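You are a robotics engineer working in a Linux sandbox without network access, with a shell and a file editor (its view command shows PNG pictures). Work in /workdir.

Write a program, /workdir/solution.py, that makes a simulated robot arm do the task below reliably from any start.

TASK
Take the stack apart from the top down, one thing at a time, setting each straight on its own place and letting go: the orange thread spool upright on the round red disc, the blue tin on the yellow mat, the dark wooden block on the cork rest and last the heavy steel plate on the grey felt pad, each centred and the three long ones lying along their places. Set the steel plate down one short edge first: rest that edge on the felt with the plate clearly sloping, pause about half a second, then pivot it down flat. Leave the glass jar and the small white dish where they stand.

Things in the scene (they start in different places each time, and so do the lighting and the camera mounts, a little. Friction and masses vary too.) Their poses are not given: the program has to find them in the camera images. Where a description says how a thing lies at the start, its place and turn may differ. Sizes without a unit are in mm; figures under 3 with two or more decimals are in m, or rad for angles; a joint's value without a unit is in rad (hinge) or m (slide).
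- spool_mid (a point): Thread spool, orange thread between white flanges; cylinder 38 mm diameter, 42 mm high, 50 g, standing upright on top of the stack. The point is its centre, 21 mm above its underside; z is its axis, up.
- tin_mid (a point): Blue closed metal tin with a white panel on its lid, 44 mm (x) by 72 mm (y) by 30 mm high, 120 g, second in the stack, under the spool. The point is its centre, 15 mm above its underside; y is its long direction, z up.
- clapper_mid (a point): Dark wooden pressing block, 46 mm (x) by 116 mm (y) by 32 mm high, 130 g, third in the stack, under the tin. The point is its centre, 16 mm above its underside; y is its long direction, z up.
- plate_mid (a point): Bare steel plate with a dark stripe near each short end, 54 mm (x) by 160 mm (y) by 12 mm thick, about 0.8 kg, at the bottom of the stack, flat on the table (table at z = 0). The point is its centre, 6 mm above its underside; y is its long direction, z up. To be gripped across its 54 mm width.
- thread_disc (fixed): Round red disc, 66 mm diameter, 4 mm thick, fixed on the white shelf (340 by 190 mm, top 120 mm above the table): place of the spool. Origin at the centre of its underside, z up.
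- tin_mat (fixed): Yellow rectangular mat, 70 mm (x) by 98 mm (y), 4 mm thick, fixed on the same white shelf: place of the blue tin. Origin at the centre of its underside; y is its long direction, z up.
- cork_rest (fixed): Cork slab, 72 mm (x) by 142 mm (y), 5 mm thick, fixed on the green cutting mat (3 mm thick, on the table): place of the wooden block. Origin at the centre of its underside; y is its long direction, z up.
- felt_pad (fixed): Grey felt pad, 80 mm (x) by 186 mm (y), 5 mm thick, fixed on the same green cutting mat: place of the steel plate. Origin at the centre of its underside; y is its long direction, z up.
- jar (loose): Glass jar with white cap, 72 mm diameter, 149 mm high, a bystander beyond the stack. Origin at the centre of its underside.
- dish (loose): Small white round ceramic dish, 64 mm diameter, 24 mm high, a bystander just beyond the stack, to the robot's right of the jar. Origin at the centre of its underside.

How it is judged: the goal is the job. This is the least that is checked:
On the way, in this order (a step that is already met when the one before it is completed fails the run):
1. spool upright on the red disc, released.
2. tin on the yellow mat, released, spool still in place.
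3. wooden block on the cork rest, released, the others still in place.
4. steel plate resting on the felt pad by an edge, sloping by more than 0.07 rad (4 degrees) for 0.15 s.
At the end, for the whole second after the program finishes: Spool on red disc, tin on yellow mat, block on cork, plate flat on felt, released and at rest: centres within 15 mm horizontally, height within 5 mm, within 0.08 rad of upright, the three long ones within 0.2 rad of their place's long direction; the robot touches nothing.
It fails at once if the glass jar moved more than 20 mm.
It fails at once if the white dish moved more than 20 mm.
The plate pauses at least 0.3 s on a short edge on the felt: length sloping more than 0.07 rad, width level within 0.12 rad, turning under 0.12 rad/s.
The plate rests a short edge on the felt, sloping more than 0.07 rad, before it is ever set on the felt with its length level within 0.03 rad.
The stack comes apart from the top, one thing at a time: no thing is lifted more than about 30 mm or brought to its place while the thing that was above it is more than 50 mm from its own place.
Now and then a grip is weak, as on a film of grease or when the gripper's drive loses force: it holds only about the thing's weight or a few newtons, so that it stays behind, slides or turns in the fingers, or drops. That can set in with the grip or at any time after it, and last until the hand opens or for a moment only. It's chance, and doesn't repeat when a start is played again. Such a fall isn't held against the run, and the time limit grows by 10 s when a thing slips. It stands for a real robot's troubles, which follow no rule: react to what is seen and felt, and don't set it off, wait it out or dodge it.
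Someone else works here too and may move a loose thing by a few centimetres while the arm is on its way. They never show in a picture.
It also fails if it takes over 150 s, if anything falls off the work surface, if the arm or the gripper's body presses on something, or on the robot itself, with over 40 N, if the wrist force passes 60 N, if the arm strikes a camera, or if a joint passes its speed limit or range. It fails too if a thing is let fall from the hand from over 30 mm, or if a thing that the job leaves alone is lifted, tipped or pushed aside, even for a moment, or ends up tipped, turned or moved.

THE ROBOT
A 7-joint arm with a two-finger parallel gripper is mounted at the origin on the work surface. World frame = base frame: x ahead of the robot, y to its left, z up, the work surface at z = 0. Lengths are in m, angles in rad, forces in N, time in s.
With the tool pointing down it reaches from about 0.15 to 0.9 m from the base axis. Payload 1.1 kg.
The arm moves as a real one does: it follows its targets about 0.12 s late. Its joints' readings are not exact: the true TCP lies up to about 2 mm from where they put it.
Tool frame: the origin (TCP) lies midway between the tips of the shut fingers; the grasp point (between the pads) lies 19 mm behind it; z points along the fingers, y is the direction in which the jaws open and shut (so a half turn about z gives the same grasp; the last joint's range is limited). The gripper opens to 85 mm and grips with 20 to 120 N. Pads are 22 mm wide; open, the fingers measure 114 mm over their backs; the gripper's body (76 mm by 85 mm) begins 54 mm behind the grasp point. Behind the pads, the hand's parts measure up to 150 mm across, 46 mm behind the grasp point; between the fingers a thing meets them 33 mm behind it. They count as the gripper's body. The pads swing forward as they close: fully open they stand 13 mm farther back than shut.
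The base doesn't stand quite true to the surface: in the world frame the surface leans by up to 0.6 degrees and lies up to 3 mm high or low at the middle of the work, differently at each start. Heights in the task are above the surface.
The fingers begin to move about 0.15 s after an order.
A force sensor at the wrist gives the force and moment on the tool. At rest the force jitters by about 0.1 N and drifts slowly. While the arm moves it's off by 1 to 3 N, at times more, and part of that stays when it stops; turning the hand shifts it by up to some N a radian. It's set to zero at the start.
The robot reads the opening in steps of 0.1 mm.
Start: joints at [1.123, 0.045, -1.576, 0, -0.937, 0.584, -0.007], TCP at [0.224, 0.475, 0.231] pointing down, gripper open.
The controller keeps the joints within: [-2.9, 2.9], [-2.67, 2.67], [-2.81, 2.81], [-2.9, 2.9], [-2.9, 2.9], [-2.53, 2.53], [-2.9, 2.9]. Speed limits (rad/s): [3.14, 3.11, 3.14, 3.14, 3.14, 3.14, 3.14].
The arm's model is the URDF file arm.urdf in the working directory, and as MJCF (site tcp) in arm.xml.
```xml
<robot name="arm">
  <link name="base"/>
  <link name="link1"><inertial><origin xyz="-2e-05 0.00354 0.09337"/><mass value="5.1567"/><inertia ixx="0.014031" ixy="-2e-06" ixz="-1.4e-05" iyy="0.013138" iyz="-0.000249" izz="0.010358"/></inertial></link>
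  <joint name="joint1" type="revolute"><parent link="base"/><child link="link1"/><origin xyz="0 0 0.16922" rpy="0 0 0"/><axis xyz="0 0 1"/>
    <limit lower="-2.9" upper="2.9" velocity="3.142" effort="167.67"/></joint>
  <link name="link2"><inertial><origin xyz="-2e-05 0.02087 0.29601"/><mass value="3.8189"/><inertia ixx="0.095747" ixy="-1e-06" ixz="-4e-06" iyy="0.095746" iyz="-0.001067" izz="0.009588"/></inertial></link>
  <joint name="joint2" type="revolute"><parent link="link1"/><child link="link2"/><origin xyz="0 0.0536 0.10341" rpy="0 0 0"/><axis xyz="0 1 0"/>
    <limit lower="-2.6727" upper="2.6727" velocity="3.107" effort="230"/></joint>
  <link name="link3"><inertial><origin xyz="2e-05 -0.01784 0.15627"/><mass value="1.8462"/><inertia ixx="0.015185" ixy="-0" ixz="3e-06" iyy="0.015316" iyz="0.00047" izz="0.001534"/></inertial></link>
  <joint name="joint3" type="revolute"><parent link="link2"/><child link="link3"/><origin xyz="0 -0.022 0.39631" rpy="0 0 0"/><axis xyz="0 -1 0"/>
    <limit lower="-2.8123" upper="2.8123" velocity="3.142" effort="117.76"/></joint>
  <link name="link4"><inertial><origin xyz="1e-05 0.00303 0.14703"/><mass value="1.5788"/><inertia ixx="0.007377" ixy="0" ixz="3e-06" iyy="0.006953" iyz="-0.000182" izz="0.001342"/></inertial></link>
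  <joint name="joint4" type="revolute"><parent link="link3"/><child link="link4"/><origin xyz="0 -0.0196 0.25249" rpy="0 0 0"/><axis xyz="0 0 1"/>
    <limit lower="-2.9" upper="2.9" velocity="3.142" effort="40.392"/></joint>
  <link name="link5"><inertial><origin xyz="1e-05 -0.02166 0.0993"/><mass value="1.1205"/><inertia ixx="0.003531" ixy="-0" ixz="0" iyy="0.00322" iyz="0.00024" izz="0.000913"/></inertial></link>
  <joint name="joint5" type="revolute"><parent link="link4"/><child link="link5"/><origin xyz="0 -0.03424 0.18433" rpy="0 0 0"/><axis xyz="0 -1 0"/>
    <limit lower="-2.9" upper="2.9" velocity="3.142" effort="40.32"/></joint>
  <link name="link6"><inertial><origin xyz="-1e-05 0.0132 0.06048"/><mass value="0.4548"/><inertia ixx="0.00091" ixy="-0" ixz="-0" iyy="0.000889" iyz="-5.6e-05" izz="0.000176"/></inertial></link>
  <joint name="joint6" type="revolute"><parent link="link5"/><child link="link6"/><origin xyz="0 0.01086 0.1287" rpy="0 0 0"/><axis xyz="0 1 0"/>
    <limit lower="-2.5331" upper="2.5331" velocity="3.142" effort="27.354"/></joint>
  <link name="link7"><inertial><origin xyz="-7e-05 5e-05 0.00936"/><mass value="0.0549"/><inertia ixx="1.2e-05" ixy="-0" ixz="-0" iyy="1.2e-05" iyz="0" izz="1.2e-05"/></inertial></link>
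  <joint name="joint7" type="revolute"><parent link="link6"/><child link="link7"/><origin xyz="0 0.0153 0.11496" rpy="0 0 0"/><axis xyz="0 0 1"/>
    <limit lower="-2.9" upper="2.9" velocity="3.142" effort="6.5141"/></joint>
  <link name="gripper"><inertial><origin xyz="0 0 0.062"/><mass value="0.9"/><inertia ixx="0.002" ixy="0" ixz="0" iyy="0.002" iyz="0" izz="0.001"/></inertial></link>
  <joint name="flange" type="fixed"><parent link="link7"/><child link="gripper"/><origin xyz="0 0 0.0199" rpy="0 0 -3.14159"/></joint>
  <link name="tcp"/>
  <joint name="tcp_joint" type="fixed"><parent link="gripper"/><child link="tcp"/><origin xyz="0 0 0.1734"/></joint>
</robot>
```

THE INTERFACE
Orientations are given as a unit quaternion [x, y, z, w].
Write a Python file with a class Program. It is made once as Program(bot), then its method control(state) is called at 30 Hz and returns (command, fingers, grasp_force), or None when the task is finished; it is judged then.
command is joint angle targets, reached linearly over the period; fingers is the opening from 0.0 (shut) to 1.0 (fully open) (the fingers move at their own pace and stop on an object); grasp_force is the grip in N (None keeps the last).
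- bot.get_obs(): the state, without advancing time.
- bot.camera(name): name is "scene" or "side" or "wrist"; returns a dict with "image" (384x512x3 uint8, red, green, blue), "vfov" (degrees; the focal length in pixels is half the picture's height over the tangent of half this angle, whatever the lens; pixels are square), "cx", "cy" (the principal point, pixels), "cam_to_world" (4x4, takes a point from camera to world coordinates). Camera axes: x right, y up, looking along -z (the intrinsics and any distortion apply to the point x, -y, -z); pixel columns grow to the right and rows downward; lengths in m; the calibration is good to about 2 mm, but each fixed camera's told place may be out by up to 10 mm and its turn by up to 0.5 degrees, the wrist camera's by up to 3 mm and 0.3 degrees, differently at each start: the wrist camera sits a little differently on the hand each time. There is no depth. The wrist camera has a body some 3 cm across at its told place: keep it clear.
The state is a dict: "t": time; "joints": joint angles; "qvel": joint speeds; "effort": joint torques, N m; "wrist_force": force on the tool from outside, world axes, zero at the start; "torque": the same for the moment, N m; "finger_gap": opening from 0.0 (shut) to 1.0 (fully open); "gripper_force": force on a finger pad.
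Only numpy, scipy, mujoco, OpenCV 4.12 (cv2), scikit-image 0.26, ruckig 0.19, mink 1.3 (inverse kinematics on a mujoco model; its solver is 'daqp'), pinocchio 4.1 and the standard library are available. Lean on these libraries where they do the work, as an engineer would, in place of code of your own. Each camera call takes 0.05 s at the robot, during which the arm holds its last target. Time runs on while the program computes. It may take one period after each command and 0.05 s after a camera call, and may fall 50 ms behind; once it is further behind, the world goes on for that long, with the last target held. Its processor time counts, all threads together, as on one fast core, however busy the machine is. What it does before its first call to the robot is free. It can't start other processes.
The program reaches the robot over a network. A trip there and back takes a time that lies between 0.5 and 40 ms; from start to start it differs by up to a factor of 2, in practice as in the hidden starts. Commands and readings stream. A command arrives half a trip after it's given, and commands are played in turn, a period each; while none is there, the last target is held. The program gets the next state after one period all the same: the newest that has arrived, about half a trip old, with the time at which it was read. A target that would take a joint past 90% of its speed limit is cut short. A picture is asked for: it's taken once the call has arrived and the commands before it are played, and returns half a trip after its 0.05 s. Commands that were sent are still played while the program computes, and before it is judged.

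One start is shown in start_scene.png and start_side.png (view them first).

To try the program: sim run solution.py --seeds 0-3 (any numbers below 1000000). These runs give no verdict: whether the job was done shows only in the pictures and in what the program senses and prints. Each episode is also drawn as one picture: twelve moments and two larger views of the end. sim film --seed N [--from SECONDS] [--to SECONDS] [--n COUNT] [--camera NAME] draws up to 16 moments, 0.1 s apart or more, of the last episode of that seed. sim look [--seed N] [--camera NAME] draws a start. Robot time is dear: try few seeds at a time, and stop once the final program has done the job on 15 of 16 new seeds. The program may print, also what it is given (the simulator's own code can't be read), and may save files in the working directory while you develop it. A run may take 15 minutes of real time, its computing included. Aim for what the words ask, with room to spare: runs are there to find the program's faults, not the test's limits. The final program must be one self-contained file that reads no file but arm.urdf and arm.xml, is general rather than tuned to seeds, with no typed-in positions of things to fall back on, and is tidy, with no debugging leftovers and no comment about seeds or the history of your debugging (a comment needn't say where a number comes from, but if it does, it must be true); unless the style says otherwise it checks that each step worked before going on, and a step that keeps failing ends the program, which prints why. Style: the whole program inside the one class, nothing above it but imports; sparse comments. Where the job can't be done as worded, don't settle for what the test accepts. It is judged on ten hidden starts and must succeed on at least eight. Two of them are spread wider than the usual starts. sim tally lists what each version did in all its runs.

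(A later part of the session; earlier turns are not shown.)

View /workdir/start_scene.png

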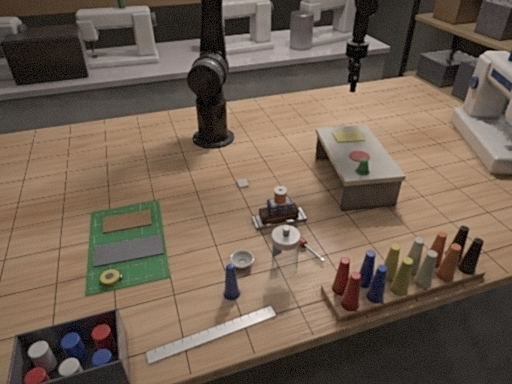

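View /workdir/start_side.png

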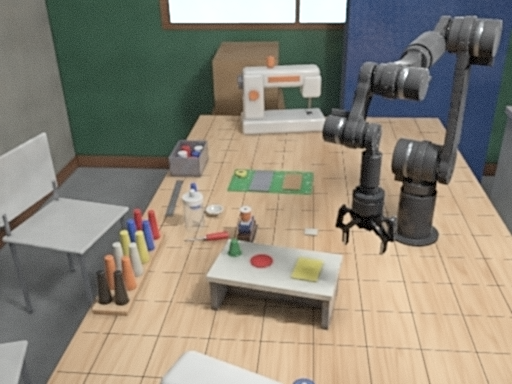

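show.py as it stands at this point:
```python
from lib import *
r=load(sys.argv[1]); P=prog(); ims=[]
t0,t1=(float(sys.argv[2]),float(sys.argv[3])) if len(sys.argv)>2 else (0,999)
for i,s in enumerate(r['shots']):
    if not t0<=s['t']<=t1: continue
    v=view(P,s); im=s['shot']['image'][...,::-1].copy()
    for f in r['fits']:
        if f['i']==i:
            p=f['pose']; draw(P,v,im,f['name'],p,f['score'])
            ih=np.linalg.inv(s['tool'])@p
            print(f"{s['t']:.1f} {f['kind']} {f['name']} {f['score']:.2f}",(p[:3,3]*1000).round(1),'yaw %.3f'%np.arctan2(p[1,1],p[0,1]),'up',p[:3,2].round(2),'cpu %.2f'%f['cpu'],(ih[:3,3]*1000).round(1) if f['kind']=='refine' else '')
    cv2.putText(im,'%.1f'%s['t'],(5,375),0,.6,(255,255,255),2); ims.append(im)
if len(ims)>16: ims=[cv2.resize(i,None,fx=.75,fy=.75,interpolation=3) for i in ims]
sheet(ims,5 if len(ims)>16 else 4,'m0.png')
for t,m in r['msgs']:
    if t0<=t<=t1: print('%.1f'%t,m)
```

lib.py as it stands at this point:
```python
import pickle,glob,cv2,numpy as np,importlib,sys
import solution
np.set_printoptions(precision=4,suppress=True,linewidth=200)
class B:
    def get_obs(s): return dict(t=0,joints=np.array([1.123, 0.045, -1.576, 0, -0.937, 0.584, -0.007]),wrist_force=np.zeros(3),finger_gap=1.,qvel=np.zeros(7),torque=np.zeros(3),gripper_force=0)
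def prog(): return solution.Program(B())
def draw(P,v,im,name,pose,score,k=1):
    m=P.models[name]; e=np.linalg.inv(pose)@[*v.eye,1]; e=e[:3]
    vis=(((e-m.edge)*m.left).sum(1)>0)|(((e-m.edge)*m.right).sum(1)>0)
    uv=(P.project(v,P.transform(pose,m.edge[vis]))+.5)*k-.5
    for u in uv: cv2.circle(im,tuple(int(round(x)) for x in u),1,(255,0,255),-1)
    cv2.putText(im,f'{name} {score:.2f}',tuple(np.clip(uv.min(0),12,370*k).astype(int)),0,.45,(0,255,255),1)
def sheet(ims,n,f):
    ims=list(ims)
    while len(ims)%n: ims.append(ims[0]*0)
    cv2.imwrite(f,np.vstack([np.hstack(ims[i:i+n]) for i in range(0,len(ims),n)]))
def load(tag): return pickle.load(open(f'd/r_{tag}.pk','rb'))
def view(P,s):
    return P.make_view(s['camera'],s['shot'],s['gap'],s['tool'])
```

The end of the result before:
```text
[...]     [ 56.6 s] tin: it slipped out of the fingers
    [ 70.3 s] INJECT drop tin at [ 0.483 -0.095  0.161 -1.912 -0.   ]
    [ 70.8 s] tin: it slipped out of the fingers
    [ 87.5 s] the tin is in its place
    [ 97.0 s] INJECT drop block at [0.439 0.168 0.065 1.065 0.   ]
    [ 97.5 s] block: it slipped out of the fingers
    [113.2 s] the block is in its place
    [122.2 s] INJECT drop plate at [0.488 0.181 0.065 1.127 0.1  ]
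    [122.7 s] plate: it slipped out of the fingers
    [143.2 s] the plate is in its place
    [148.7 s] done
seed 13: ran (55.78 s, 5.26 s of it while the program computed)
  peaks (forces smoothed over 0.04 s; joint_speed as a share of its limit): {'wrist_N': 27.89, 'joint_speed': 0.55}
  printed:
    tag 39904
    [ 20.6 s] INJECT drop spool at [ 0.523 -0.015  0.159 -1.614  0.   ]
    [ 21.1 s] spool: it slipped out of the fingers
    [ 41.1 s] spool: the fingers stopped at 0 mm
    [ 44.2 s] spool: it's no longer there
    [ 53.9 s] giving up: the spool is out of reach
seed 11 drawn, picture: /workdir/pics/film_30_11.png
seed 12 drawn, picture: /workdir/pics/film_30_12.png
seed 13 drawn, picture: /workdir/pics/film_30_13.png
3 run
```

```bash
cd /workdir; python show.py 13444 26 135 | grep -v "refine\|hold\|lower" | head -60; cp m0.png m1.png; python show.py 3907 20 32 | grep -v "refine"; cp m0.png a.png; python show.py 39904 20 60 | grep -v "refine"; python -c "
import cv2,numpy as np
cv2.imwrite('m0.png',np.vstack([cv2.imread('a.png'),cv2.imread('m0.png')]))"
```

View /workdir/m0.png

View /workdir/m1.png

```text
31.2 search tin 0.23 [468.9  -5.4  61. ] yaw 2.923 up [0. 0. 1.] cpu 0.04 
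31.2 search block 0.35 [503.5  52.7  30. ] yaw -2.261 up [0. 0. 1.] cpu 0.03 
31.2 search plate 0.37 [483.6  64.2   8. ] yaw -1.580 up [0. 0. 1.] cpu 0.03 
31.2 search spool 0.52 [459.9  13.5  22.9] yaw 1.571 up [0. 0. 1.] cpu 0.05 
31.2 search spool 0.67 [ 557.3 -155.2   22.2] yaw -0.085 up [-1.    0.09  0.  ] cpu 0.31 
33.6 search spool 0.69 [ 552.3 -153.    22.2] yaw 1.689 up [-1.    0.06 -0.  ] cpu 0.12 
37.0 search spool 0.61 [ 549.4 -153.9   22.2] yaw 1.642 up [-1.    0.08 -0.  ] cpu 0.13 
50.1 search spool 0.90 [ 306.3 -377.6  148.6] yaw -0.143 up [-0. -0.  1.] cpu 0.05 
52.5 search tin 0.90 [513.2  73.1  61. ] yaw -2.271 up [0. 0. 1.] cpu 0.07 
53.3 search tin 0.89 [512.9  73.1  61. ] yaw -2.268 up [0. 0. 1.] cpu 0.07 
61.9 search block 0.47 [518.3  71.9  30. ] yaw -2.205 up [0. 0. 1.] cpu 0.04 
61.9 search plate 0.76 [517.3  76.9   8. ] yaw -2.319 up [0. 0. 1.] cpu 0.04 
61.9 search tin 0.96 [514.2  67.2  61. ] yaw -2.028 up [0. 0. 1.] cpu 0.05 
61.9 search tin 0.52 [509.1  50.3  82. ] yaw 1.183 up [-0.38 -0.93  0.  ] cpu 0.06 
61.9 search tin 0.58 [521.1  64.1  68. ] yaw 1.104 up [ 0.89 -0.45  0.  ] cpu 0.07 
61.9 search tin 0.83 [514.5  67.2  61. ] yaw 1.116 up [ 0.  0. -1.] cpu 0.05 
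65.1 search tin 0.89 [512.1  64.6  61. ] yaw -2.020 up [0. 0. 1.] cpu 0.06 
66.0 search tin 0.88 [512.1  65.   61. ] yaw -2.019 up [0. 0. 1.] cpu 0.07 
75.3 search block 0.48 [517.2  73.4  30. ] yaw -2.281 up [0. 0. 1.] cpu 0.04 
75.3 search plate 0.46 [520.7  75.6   8. ] yaw -2.320 up [0. 0. 1.] cpu 0.04 
75.3 search tin 0.91 [ 523.  -152.5   18. ] yaw 1.545 up [0. 0. 1.] cpu 0.05 
75.3 search tin 0.53 [ 518.  -172.4   39.1] yaw -1.677 up [0.11 0.99 0.  ] cpu 0.06 
75.3 search tin 0.50 [ 518.7 -155.3   25.1] yaw 1.598 up [1.   0.03 0.  ] cpu 0.06 
75.3 search tin 0.78 [ 523.  -152.5   18. ] yaw -1.596 up [-0. -0. -1.] cpu 0.05 
77.9 search tin 0.88 [ 520.4 -154.2   18. ] yaw 1.540 up [0. 0. 1.] cpu 0.07 
78.8 search tin 0.86 [ 520.3 -153.7   18. ] yaw -1.598 up [0. 0. 1.] cpu 0.06 
87.5 search tin 0.87 [ 430.6 -386.7  143.1] yaw 1.432 up [-0.  0.  1.] cpu 0.07 
88.9 search spool 0.94 [ 307.3 -377.5  148.6] yaw -0.143 up [0. 0. 1.] cpu 0.03 
88.9 search tin 0.78 [ 430.8 -388.1  143.1] yaw 1.425 up [ 0. -0.  1.] cpu 0.06 
92.5 search block 0.77 [512.7  73.1  30. ] yaw -2.304 up [0. 0. 1.] cpu 0.07 
93.3 search block 0.79 [512.7  72.9  30. ] yaw -2.307 up [0. 0. 1.] cpu 0.06 
101.8 search plate 0.89 [514.6  77.9   8. ] yaw -2.316 up [0. 0. 1.] cpu 0.04 
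101.8 search block 0.73 [414.  190.5  16.8] yaw -2.085 up [0. 0. 1.] cpu 0.08 
101.8 search block 0.55 [420.4 227.1  66.4] yaw 2.660 up [ 0.89 -0.46  0.  ] cpu 0.10 
101.8 search block 0.59 [410.3 193.3  23.8] yaw -2.057 up [-0.88  0.47  0.  ] cpu 0.11 
103.9 search block 0.67 [412.3 191.5  16.8] yaw -2.036 up [0. 0. 1.] cpu 0.07 
104.8 search block 0.66 [412.9 191.4  16.8] yaw -2.045 up [0. 0. 1.] cpu 0.07 
113.2 search block 0.75 [334.3 306.5  23.9] yaw -1.772 up [-0. -0.  1.] cpu 0.06 
115.8 search plate 0.89 [516.1  77.7   8. ] yaw -2.316 up [0. 0. 1.] cpu 0.06 
116.6 search plate 0.80 [515.9  77.7   8. ] yaw -2.318 up [0. 0. 1.] cpu 0.06 
127.1 search plate 0.95 [478.8 220.2  14.4] yaw -1.906 up [0. 0. 1.] cpu 0.10 
129.3 search plate 0.91 [478.2 220.   14.4] yaw -1.908 up [0. 0. 1.] cpu 0.06 
130.1 search plate 0.82 [478.2 220.1  14.4] yaw -1.908 up [0. 0. 1.] cpu 0.06 
26.4 INJECT drop spool at [ 0.437 -0.091  0.161 -1.622 -0.   ]
26.9 spool: it slipped out of the fingers
50.1 placed? spool True off [-2.3 -2.1] ang 0.987
50.1 the spool is in its place
56.6 tin: it slipped out of the fingers
70.3 INJECT drop tin at [ 0.483 -0.095  0.161 -1.912 -0.   ]
70.8 tin: it slipped out of the fingers
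87.5 placed? tin True off [-0.6 -1.9] ang 0.004
87.5 the tin is in its place
88.9 placed? spool True off [-1.4 -2. ] ang 0.987
88.9 placed? tin True off [-0.5 -3.3] ang -0.004
97.0 INJECT drop block at [0.439 0.168 0.065 1.065 0.   ]
97.5 block: it slipped out of the fingers
113.2 placed? block True off [1.  3.5] ang 0.023
113.2 the block is in its place
122.2 INJECT drop plate at [0.488 0.181 0.065 1.127 0.1  ]
122.7 plate: it slipped out of the fingers
24.6 search tin 0.77 [478.8  47.   54.3] yaw 1.583 up [0. 0. 1.] cpu 0.05 
24.6 search block 0.41 [482.3  43.4  23.3] yaw 1.519 up [0. 0. 1.] cpu 0.04 
24.6 search plate 0.68 [478.1  41.9   1.3] yaw 1.594 up [0. 0. 1.] cpu 0.04 
24.6 search spool 0.53 [608.8 232.  136.9] yaw 1.571 up [0. 0. 1.] cpu 0.07 
24.6 search spool 0.40 [344.1 227.6 134.9] yaw 2.961 up [ 0.98 -0.18  0.  ] cpu 0.40 
26.2 search tin 0.80 [480.   45.7  54.3] yaw 1.591 up [0. 0. 1.] cpu 0.05 
26.2 search block 0.47 [479.9  42.5  23.3] yaw 1.577 up [0. 0. 1.] cpu 0.04 
26.2 search plate 0.62 [479.5  41.3   1.3] yaw 1.612 up [0. 0. 1.] cpu 0.03 
26.2 search spool 0.47 [469.3  71.9  90.3] yaw 1.571 up [0. 0. 1.] cpu 0.06 
26.2 search spool 0.51 [479.1  53.8  88.3] yaw -1.536 up [-0.03  1.    0.  ] cpu 0.33 
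28.0 search tin 0.00 [430.   -4.3  54.3] yaw 1.571 up [0. 0. 1.] cpu 0.03 
28.0 search block 0.11 [537.8  13.5  23.3] yaw 1.419 up [0. 0. 1.] cpu 0.04 
28.0 search plate 0.38 [533.2  84.2   1.3] yaw -2.312 up [0. 0. 1.] cpu 0.03 
28.0 search spool 0.36 [294.6 365.1  17.3] yaw 1.571 up [0. 0. 1.] cpu 0.04 
28.0 search spool 0.33 [397.3 374.6 134.9] yaw 1.331 up [-0.24 -0.97  0.  ] cpu 0.36 
29.8 search tin 0.00 [430.   -4.3  54.3] yaw 1.571 up [0. 0. 1.] cpu 0.03 
29.8 search block 0.26 [526.6  79.8  23.3] yaw 1.882 up [0. 0. 1.] cpu 0.03 
29.8 search plate 0.43 [476.3  58.    1.3] yaw -1.609 up [0. 0. 1.] cpu 0.04 
29.8 search spool 0.50 [614.2 222.5 136.9] yaw 1.571 up [0. 0. 1.] cpu 0.05 
29.8 search spool 0.63 [880.8 106.1  14.1] yaw -1.990 up [0.41 0.91 0.  ] cpu 0.35 
20.5 spool: it slipped out of the fingers
29.8 giving up: the spool is out of reach
25.7 search tin 0.37 [609.7  90.4  60.7] yaw -1.851 up [0. 0. 1.] cpu 0.05 
25.7 search block 0.48 [601.3  69.   29.7] yaw -1.767 up [0. 0. 1.] cpu 0.04 
25.7 search plate 0.55 [605.8  92.5   7.7] yaw -1.796 up [0. 0. 1.] cpu 0.04 
25.7 search spool 0.44 [343.7 -18.8  22.6] yaw 1.571 up [0. 0. 1.] cpu 0.07 
25.7 search spool 0.38 [344.3 -17.2  20.7] yaw -0.294 up [-0.96  0.29  0.  ] cpu 0.33 
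27.2 search tin 0.13 [535.2  53.8  60.7] yaw 2.656 up [0. 0. 1.] cpu 0.05 
27.2 search block 0.19 [569.   12.2  29.7] yaw -1.961 up [0. 0. 1.] cpu 0.03 
27.2 search plate 0.22 [547.8  36.5   7.7] yaw -2.777 up [0. 0. 1.] cpu 0.03 
27.2 search spool 0.45 [334.5 -21.9  22.7] yaw 1.571 up [0. 0. 1.] cpu 0.05 
27.2 search spool 0.51 [335.3 -18.5  20.7] yaw 2.901 up [ 0.97 -0.24  0.  ] cpu 0.39 
29.1 search tin 0.68 [604.3  92.4  60.7] yaw 1.394 up [0. 0. 1.] cpu 0.05 
29.1 search block 0.50 [604.2  92.4  29.7] yaw -1.761 up [0. 0. 1.] cpu 0.04 
29.1 search plate 0.68 [604.   94.5   7.7] yaw -1.780 up [0. 0. 1.] cpu 0.04 
29.1 search spool 0.45 [439.2 292.   23.1] yaw 1.571 up [0. 0. 1.] cpu 0.04 
29.1 search spool 0.44 [578.7  44.9  64.7] yaw 2.871 up [ 0.96 -0.27  0.  ] cpu 0.34 
30.9 search tin 0.43 [603.1  95.6  60.7] yaw -1.749 up [0. 0. 1.] cpu 0.05 
30.9 search block 0.48 [604.4  93.6  29.7] yaw -1.735 up [0. 0. 1.] cpu 0.04 
30.9 search plate 0.58 [607.4  95.1   7.7] yaw -1.780 up [0. 0. 1.] cpu 0.04 
30.9 search spool 0.56 [599.3  13.1  22.4] yaw 1.571 up [0. 0. 1.] cpu 0.06 
30.9 search spool 0.52 [607.6  78.2  94.7] yaw 1.424 up [-0.15 -0.99  0.  ] cpu 0.34 
32.7 search tin 0.00 [554.3  42.4  60.7] yaw 1.571 up [0. 0. 1.] cpu 0.03 
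32.7 search block 0.00 [554.7  42.7  29.7] yaw 1.571 up [0. 0. 1.] cpu 0.02 
32.7 search plate 0.05 [540.9  20.1   7.7] yaw 1.563 up [0. 0. 1.] cpu 0.02 
32.7 search spool 0.43 [ 594.1 -305.9  142.1] yaw 1.571 up [0. 0. 1.] cpu 0.05 
32.7 search spool 0.42 [ 661.5 -282.8   19.7] yaw -0.024 up [-1.    0.02  0.  ] cpu 0.33 
35.5 search spool 0.49 [577.7  16.4  22.4] yaw 1.571 up [0. 0. 1.] cpu 0.05 
35.5 search spool 0.49 [589.9  13.8  22.4] yaw 1.571 up [0. 0. 1.] cpu 0.04 
35.5 search spool 0.54 [594.5  81.8  94.7] yaw 1.602 up [ 0.03 -1.    0.  ] cpu 0.12 
37.5 search spool 0.50 [575.1  16.7  22.4] yaw 1.571 up [0. 0. 1.] cpu 0.04 
37.5 search spool 0.50 [575.1  16.7  22.4] yaw 1.571 up [0. 0. 1.] cpu 0.04 
37.5 search spool 0.55 [593.8  82.   94.7] yaw 1.490 up [-0.08 -1.    0.  ] cpu 0.11 
38.6 search spool 0.48 [573.7  14.2  22.4] yaw 1.571 up [0. 0. 1.] cpu 0.04 
43.3 search spool 0.48 [568.7  15.5  22.4] yaw 1.571 up [0. 0. 1.] cpu 0.05 
43.3 search spool 0.48 [568.7  15.4  22.4] yaw 1.571 up [0. 0. 1.] cpu 0.04 
43.3 search spool 0.46 [582.8  37.9  32.7] yaw 1.494 up [-0.08 -1.    0.  ] cpu 0.12 
44.2 search spool 0.47 [567.7  15.2  22.4] yaw 1.571 up [0. 0. 1.] cpu 0.04 
48.7 search tin 0.75 [603.5  92.1  60.7] yaw -1.825 up [0. 0. 1.] cpu 0.05 
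48.7 search block 0.44 [599.8  70.3  29.7] yaw -1.884 up [0. 0. 1.] cpu 0.03 
48.7 search plate 0.72 [602.7  94.2   7.7] yaw -1.871 up [0. 0. 1.] cpu 0.03 
48.7 search spool 0.60 [611.1 112.9  96.7] yaw 1.571 up [0. 0. 1.] cpu 0.05 
48.7 search spool 0.49 [336.2  -7.2  20.7] yaw -0.207 up [-0.98  0.21  0.  ] cpu 0.41 
50.3 search tin 0.24 [569.9  46.7  60.7] yaw -1.856 up [0. 0. 1.] cpu 0.05 
50.3 search block 0.47 [603.3  90.8  29.7] yaw -1.820 up [0. 0. 1.] cpu 0.04 
50.3 search plate 0.61 [603.4  92.9   7.7] yaw -1.848 up [0. 0. 1.] cpu 0.04 
50.3 search spool 0.51 [344.1  -8.6  22.7] yaw 1.571 up [0. 0. 1.] cpu 0.05 
50.3 search spool 0.42 [341.6 -10.7  20.7] yaw -0.268 up [-0.96  0.26  0.  ] cpu 0.36 
52.1 search tin 0.85 [602.   93.   60.7] yaw -1.816 up [0. 0. 1.] cpu 0.05 
52.1 search block 0.44 [605.5  98.9  29.7] yaw -1.764 up [0. 0. 1.] cpu 0.04 
52.1 search plate 0.76 [601.8  94.2   7.7] yaw -1.853 up [0. 0. 1.] cpu 0.03 
52.1 search spool 0.53 [615.5 171.9  34.7] yaw 1.571 up [0. 0. 1.] cpu 0.06 
52.1 search spool 0.56 [605.2 101.5  94.7] yaw -1.819 up [0.25 0.97 0.  ] cpu 0.38 
53.9 search tin 0.74 [603.4  93.1  60.7] yaw -1.826 up [0. 0. 1.] cpu 0.05 
53.9 search block 0.54 [602.   93.2  29.7] yaw -1.819 up [0. 0. 1.] cpu 0.04 
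53.9 search plate 0.65 [602.3  95.4   7.7] yaw -1.890 up [0. 0. 1.] cpu 0.04 
53.9 search spool 0.49 [611.9  75.7  96.7] yaw 1.571 up [0. 0. 1.] cpu 0.06 
53.9 search spool 0.66 [881.2 107.5  20.2] yaw 2.335 up [ 0.69 -0.72  0.  ] cpu 0.39 
20.6 INJECT drop spool at [ 0.523 -0.015  0.159 -1.614  0.   ]
21.1 spool: it slipped out of the fingers
41.1 spool: the fingers stopped at 0 mm
44.2 spool: it's no longer there
53.9 giving up: the spool is out of reach
```

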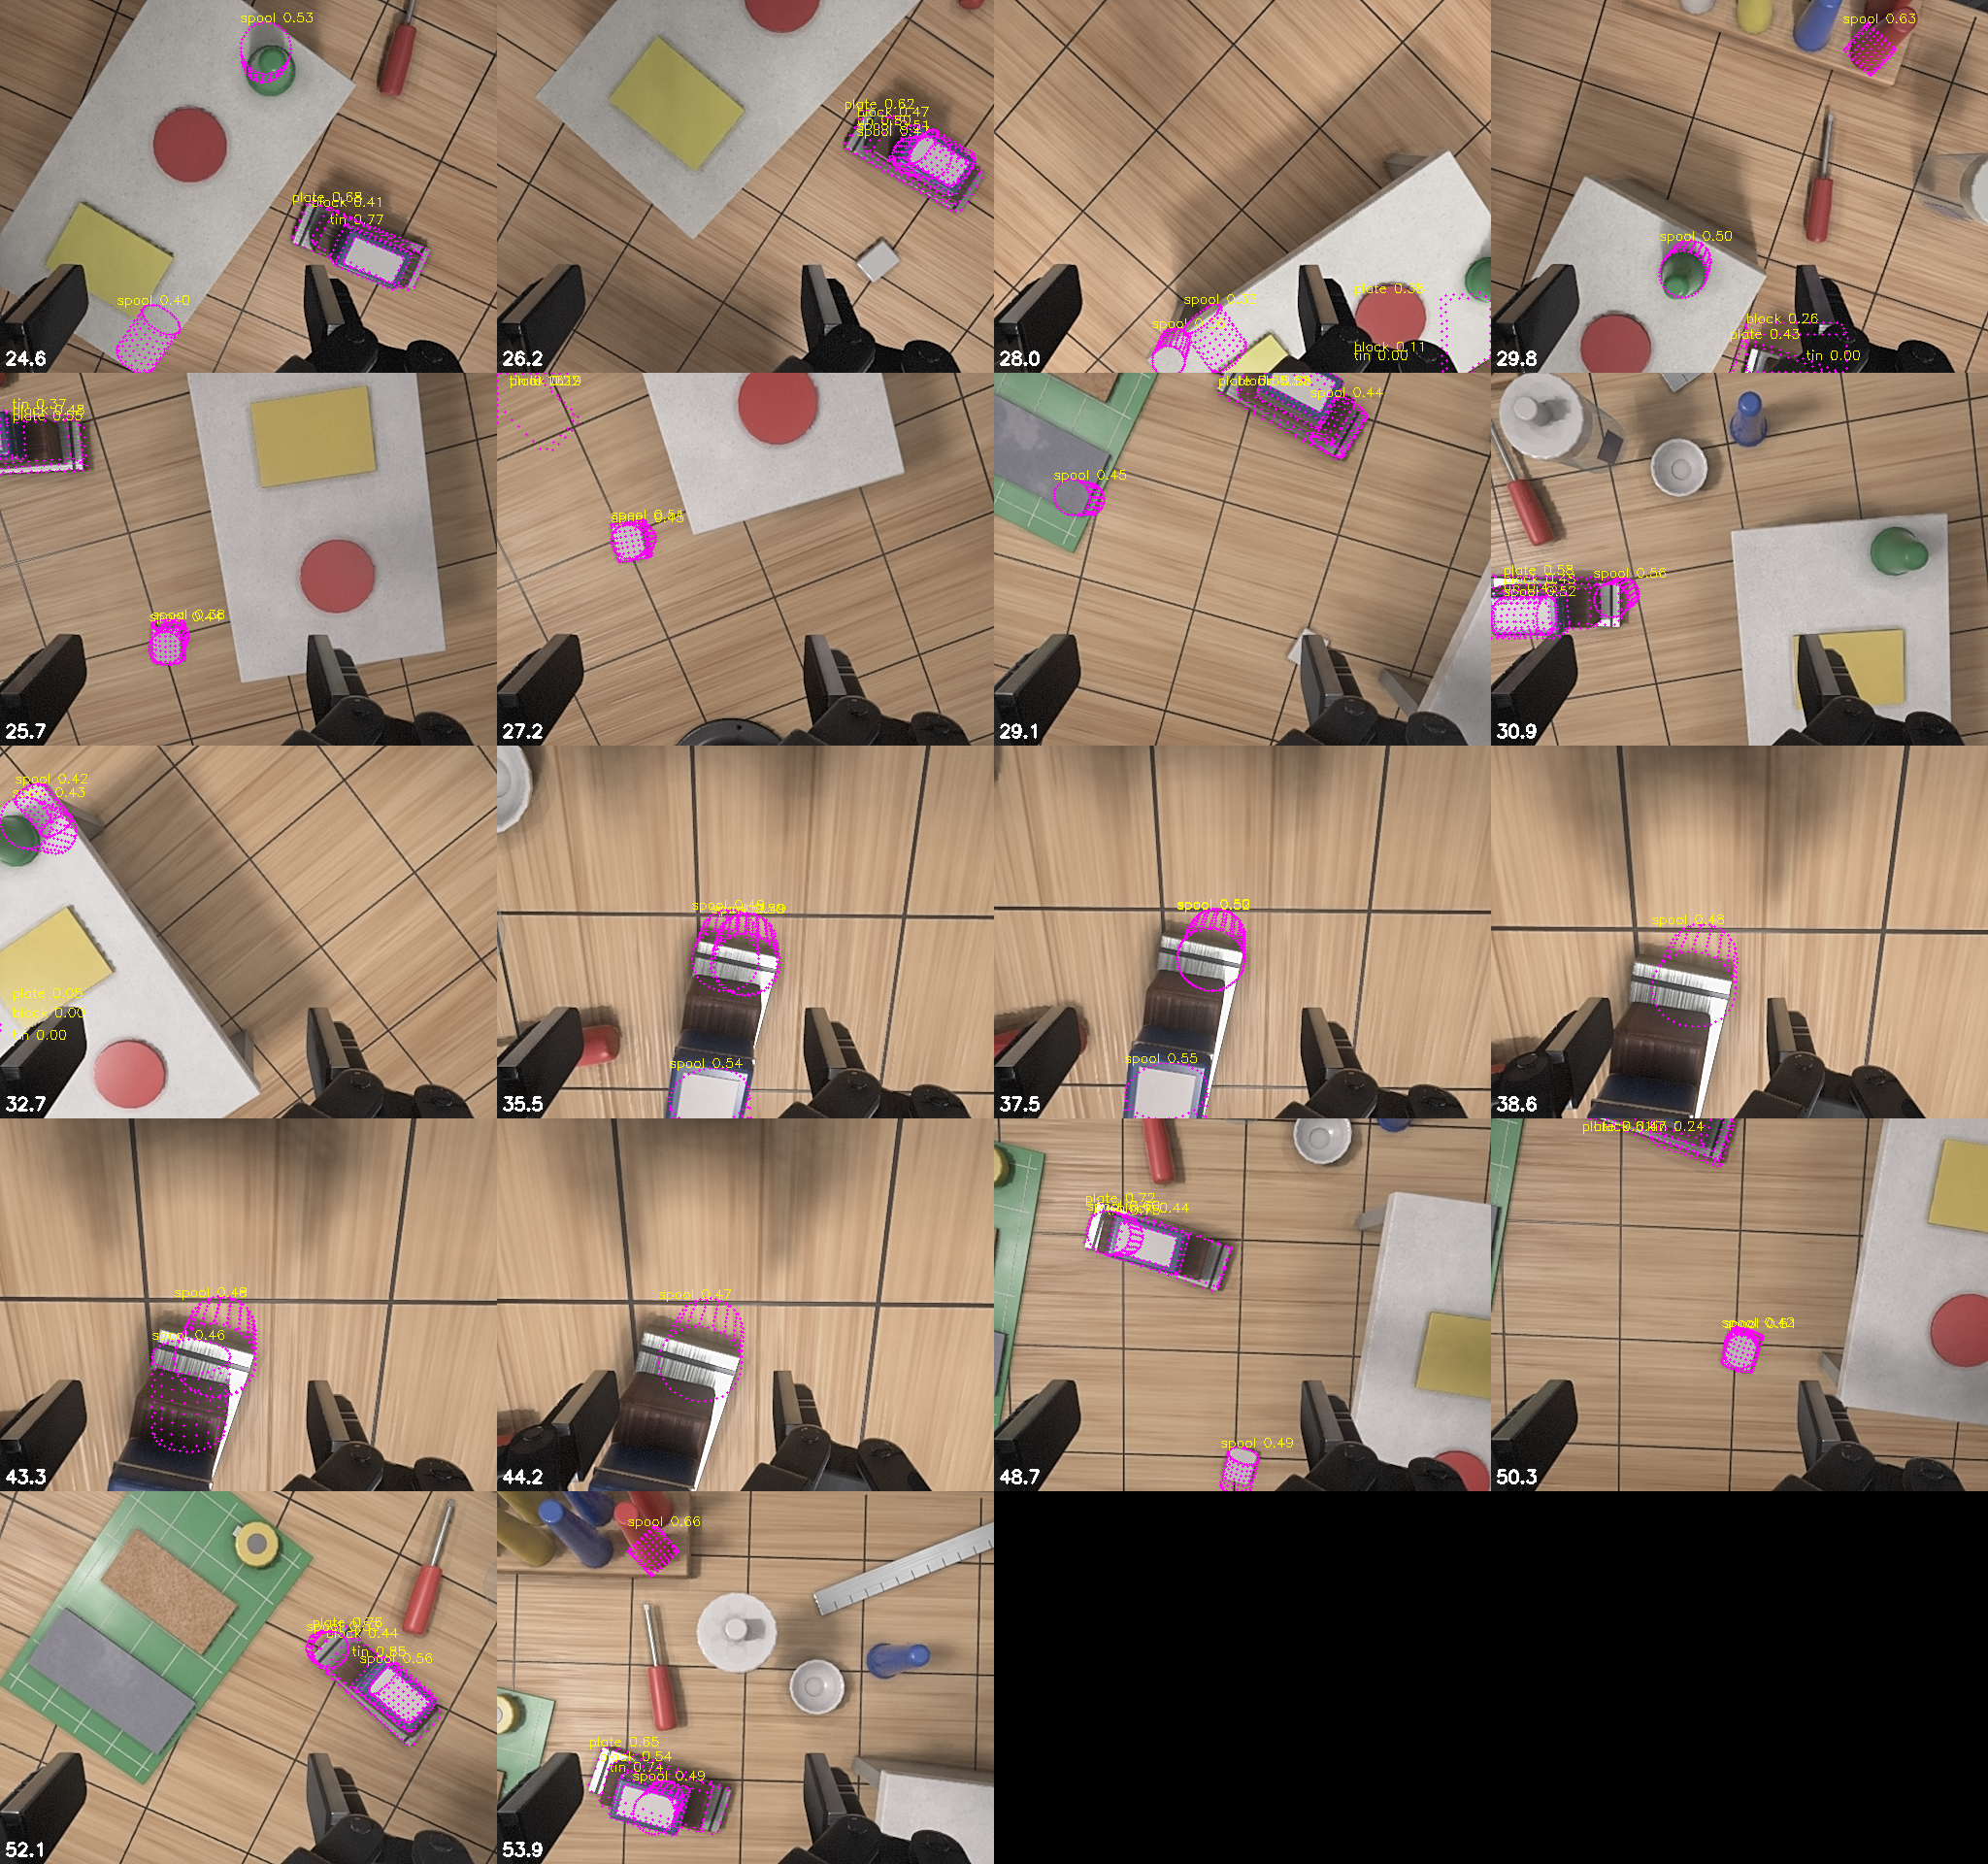

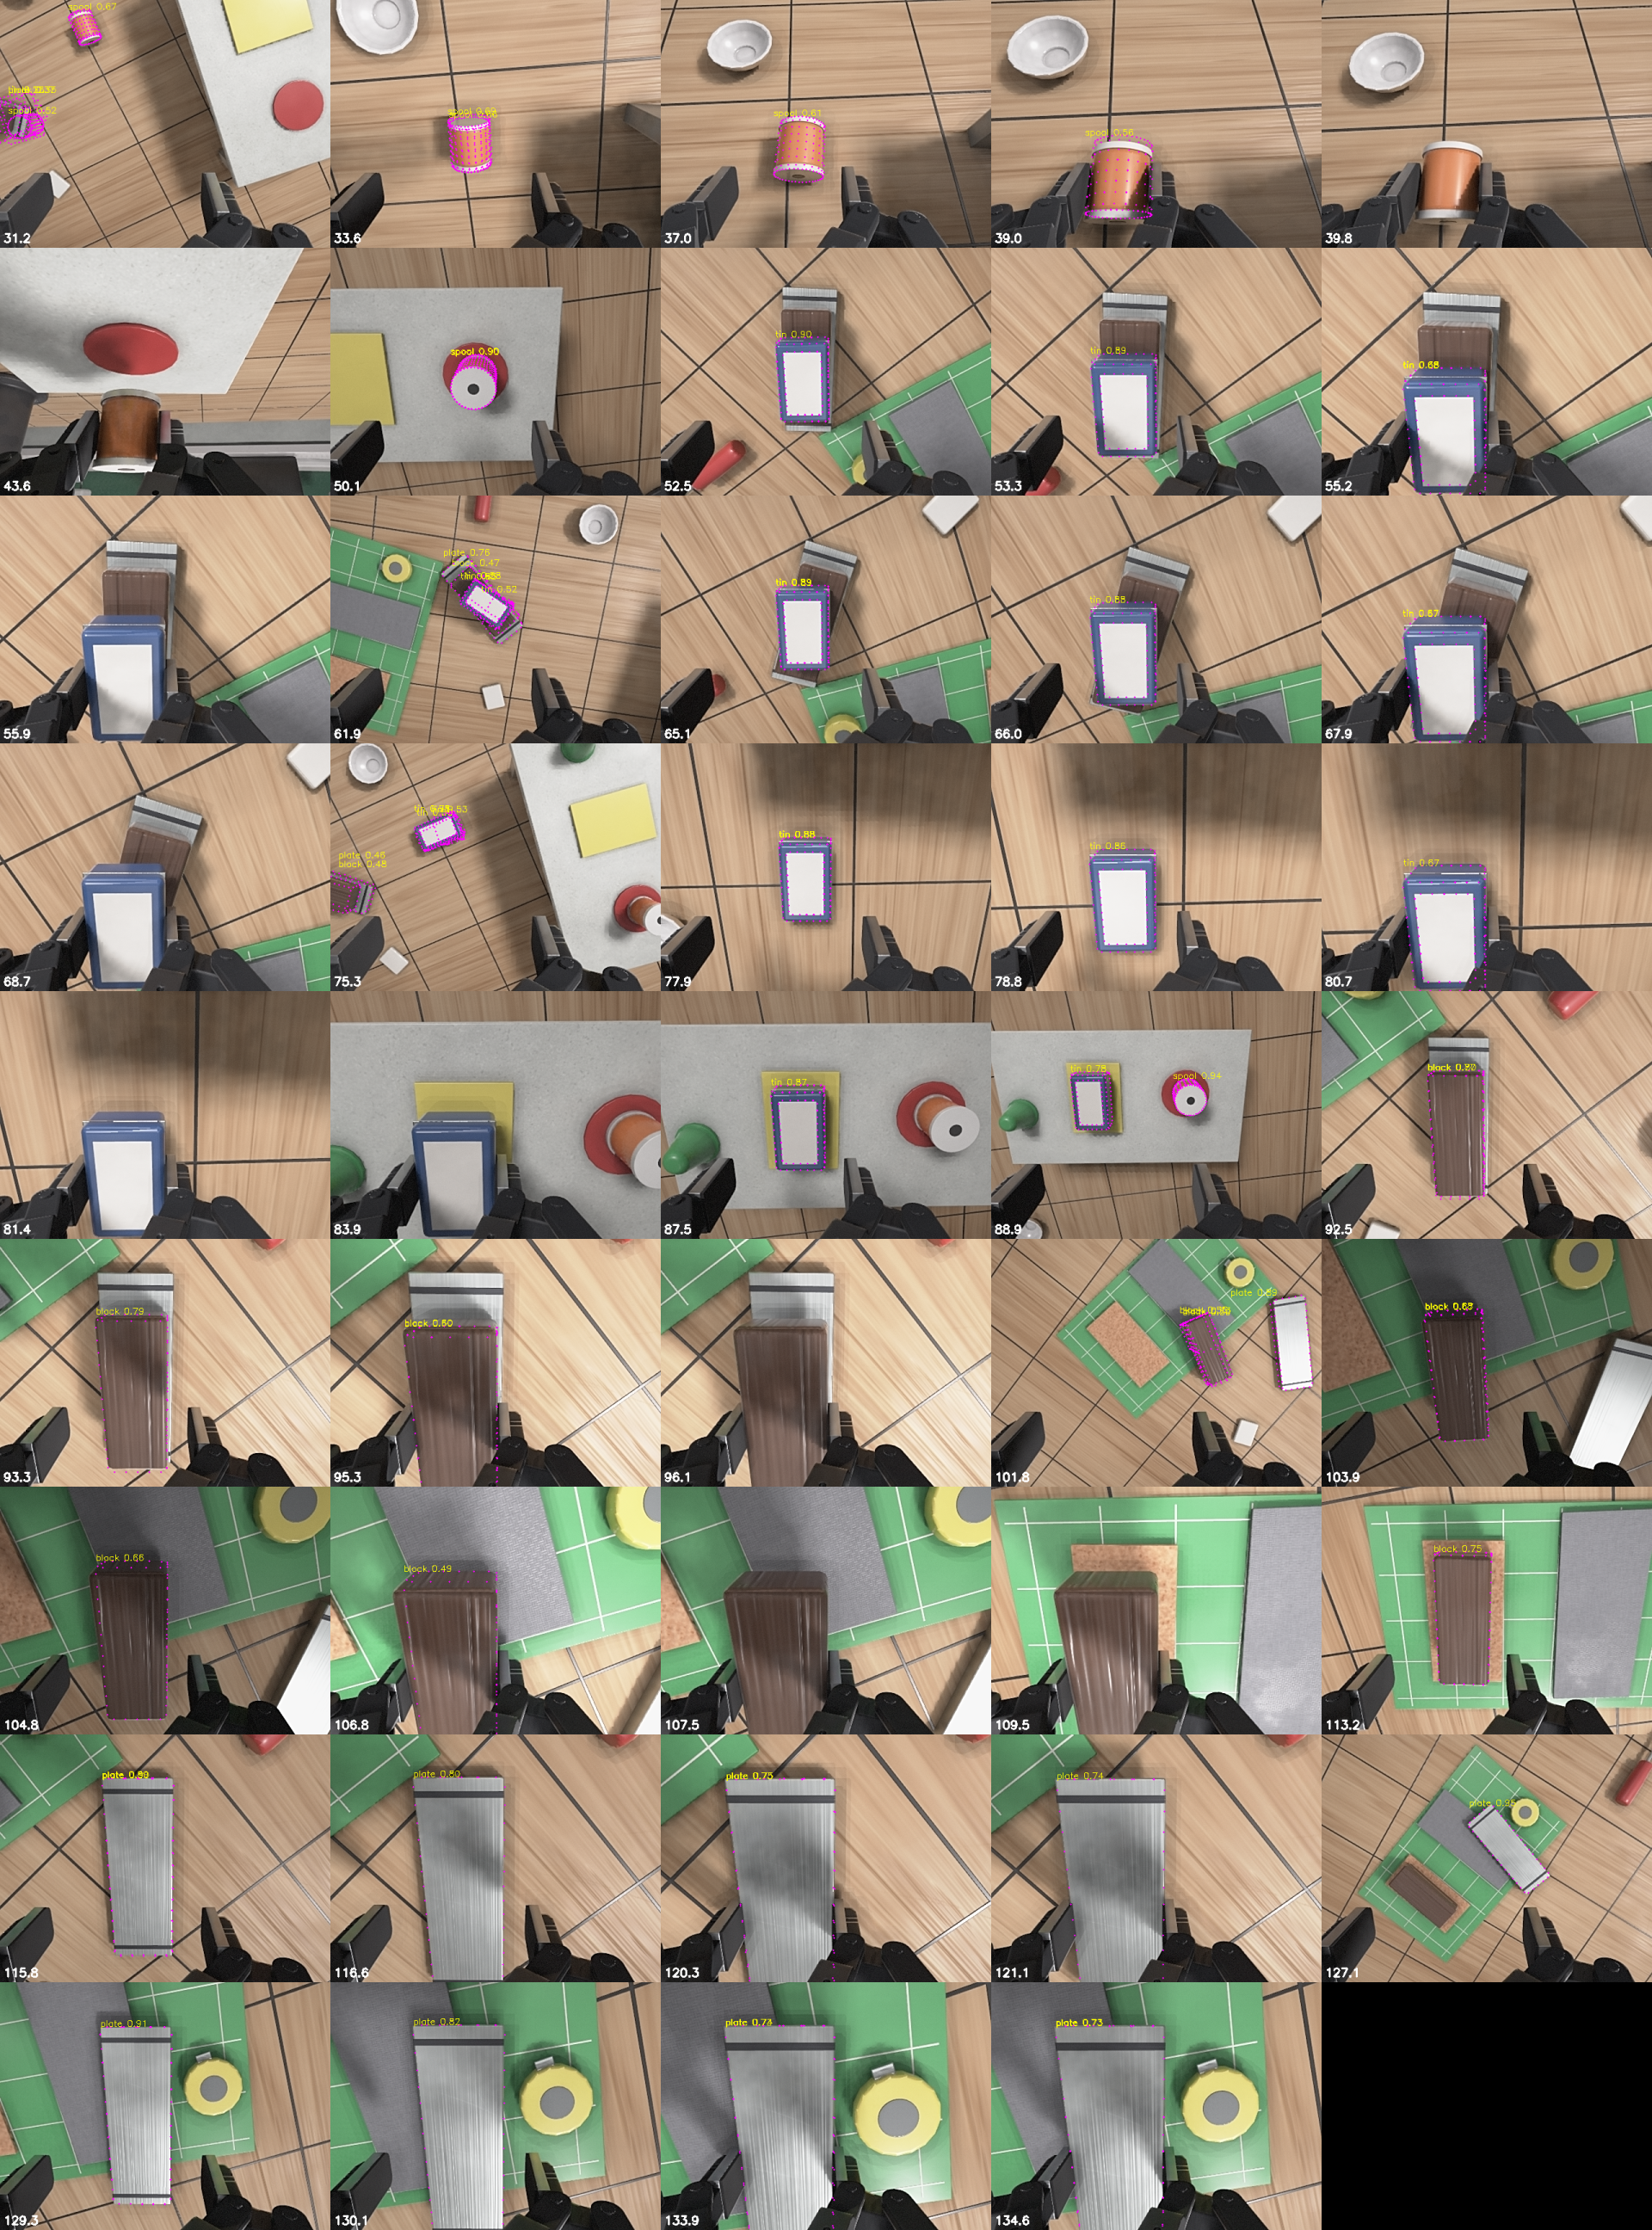

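```bash
cd /workdir; sim film --seed 13 --from 20.5 --to 24 --n 8 --camera scene; python - <<'E'
from lib import *
P=prog()
for f_ in glob.glob('d/r_*'):
    r=pickle.load(open(f_,'rb')); d={}
    for f in r['fits']:
        if f['kind']=='search' and f['name'] in P.ORDER and f['score']>.55: d.setdefault(f['name'],[]).append(f['pose'][:2,3])
    print(f_,{n:[int(np.linalg.norm(b-a)*1e3) for a,b in zip(v[:3],v[1:4])] for n,v in d.items()})
H=[]
for f_ in glob.glob('d/r_*'):
    r=pickle.load(open(f_,'rb'))
    for f in r['fits']:
        s=r['shots'][f['i']]
        if f['kind']=='search' and f['name']=='spool' and f['score']>(.75 if f['pose'][2,2]>.9 else .6) and f['pose'][0,3]<.8:
            v=view(P,s); m=P.models['spool']; e=(np.linalg.inv(f['pose'])@[*v.eye,1])[:3]; k=(m.normal[:,2]==0)&(((e-m.face)*m.normal).sum(1)>.05)
            if k.sum()>2:
                h=cv2.cvtColor(cv2.GaussianBlur(s['shot']['image'].astype('f')/255,(0,0),.8),cv2.COLOR_RGB2HSV)
                x=np.median(P.sample(h,P.project(v,P.transform(f['pose'],m.face[k]))[None])[0],0); H.append(x)
                if f['pose'][2,2]<.9: print('lying',x)
print(np.percentile(H,[0,5,25,50,75,95,100],axis=0).round(2))
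E
```

```bash
cd /workdir; ls -t pics | head -2
```

```text
picture: /workdir/pics/part_1_13.png
d/r_3907.pk {'spool': [1, 0, 406], 'tin': [1, 1], 'plate': [3, 1]}
d/r_23366.pk {'spool': [2, 0, 145], 'tin': [5, 0, 0], 'plate': [0, 39, 5], 'block': [68, 6, 0]}
d/r_13149.pk {'spool': [2, 0, 397], 'tin': [2, 0, 369], 'plate': [2, 0, 0], 'block': [0, 0, 26]}
d/r_29625.pk {'spool': [1, 0, 299], 'tin': [0, 0, 348], 'plate': [2, 0, 371], 'block': [2, 2, 354]}
d/r_13444.pk {'spool': [3, 0, 1], 'tin': [4, 0, 6], 'plate': [1, 2, 1], 'block': [0, 153, 37]}
d/r_39904.pk {'spool': [4, 0, 83], 'tin': [0, 0, 1], 'block': [], 'plate': [2, 2, 3]}
d/r_21391.pk {'spool': [4, 0, 468], 'tin': [6, 0, 414], 'plate': [5, 0, 384], 'block': [0, 442, 1]}
d/r_51293.pk {'spool': [0, 0, 504], 'tin': [1, 0, 486], 'plate': [0, 0, 440], 'block': [0, 419, 1]}
d/r_23597.pk {'spool': [1, 0, 375], 'tin': [0, 0, 346], 'plate': [], 'block': [0, 366, 0]}
d/r_23899.pk {'spool': [4, 0, 393], 'plate': [4, 0, 510], 'tin': [0, 430], 'block': [0, 496]}
d/r_33719.pk {'spool': [2, 0, 242], 'plate': [10, 0, 0], 'tin': [0, 0, 3], 'block': [0, 27, 26]}
d/r_30930.pk {'spool': [1, 0, 153], 'tin': [1, 0, 149], 'plate': [0, 40, 8], 'block': [69, 0, 8]}
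d/r_21520.pk {'spool': [1, 0, 286], 'tin': [2, 0, 356], 'plate': [1, 0, 368], 'block': [3, 450, 0]}
d/r_33412.pk {'spool': [1, 0, 264], 'tin': [4, 0, 3], 'plate': [1, 2, 1], 'block': [4, 0, 318]}
d/r_2541.pk {'spool': [1, 0, 187], 'tin': [2, 0, 164], 'plate': [0, 1, 410], 'block': [0, 379, 0]}
d/r_21355.pk {'spool': [1, 0, 0], 'tin': [6, 0, 354], 'plate': [1, 0, 434], 'block': [0, 407, 1]}
lying [21.3103  0.5193  0.8107]
lying [22.5336  0.53    0.8588]
lying [21.7251  0.5317  0.8617]
[[ 8.77  0.17  0.31]
 [11.15  0.2   0.36]
 [13.39  0.33  0.4 ]
 [14.68  0.39  0.47]
 [16.33  0.46  0.59]
 [19.97  0.52  0.81]
 [22.53  0.55  0.86]]
```

```text
part_1_13.png
film_30_13.png
```

View /workdir/pics/part_1_13.png

View /workdir/pics/film_30_11.png

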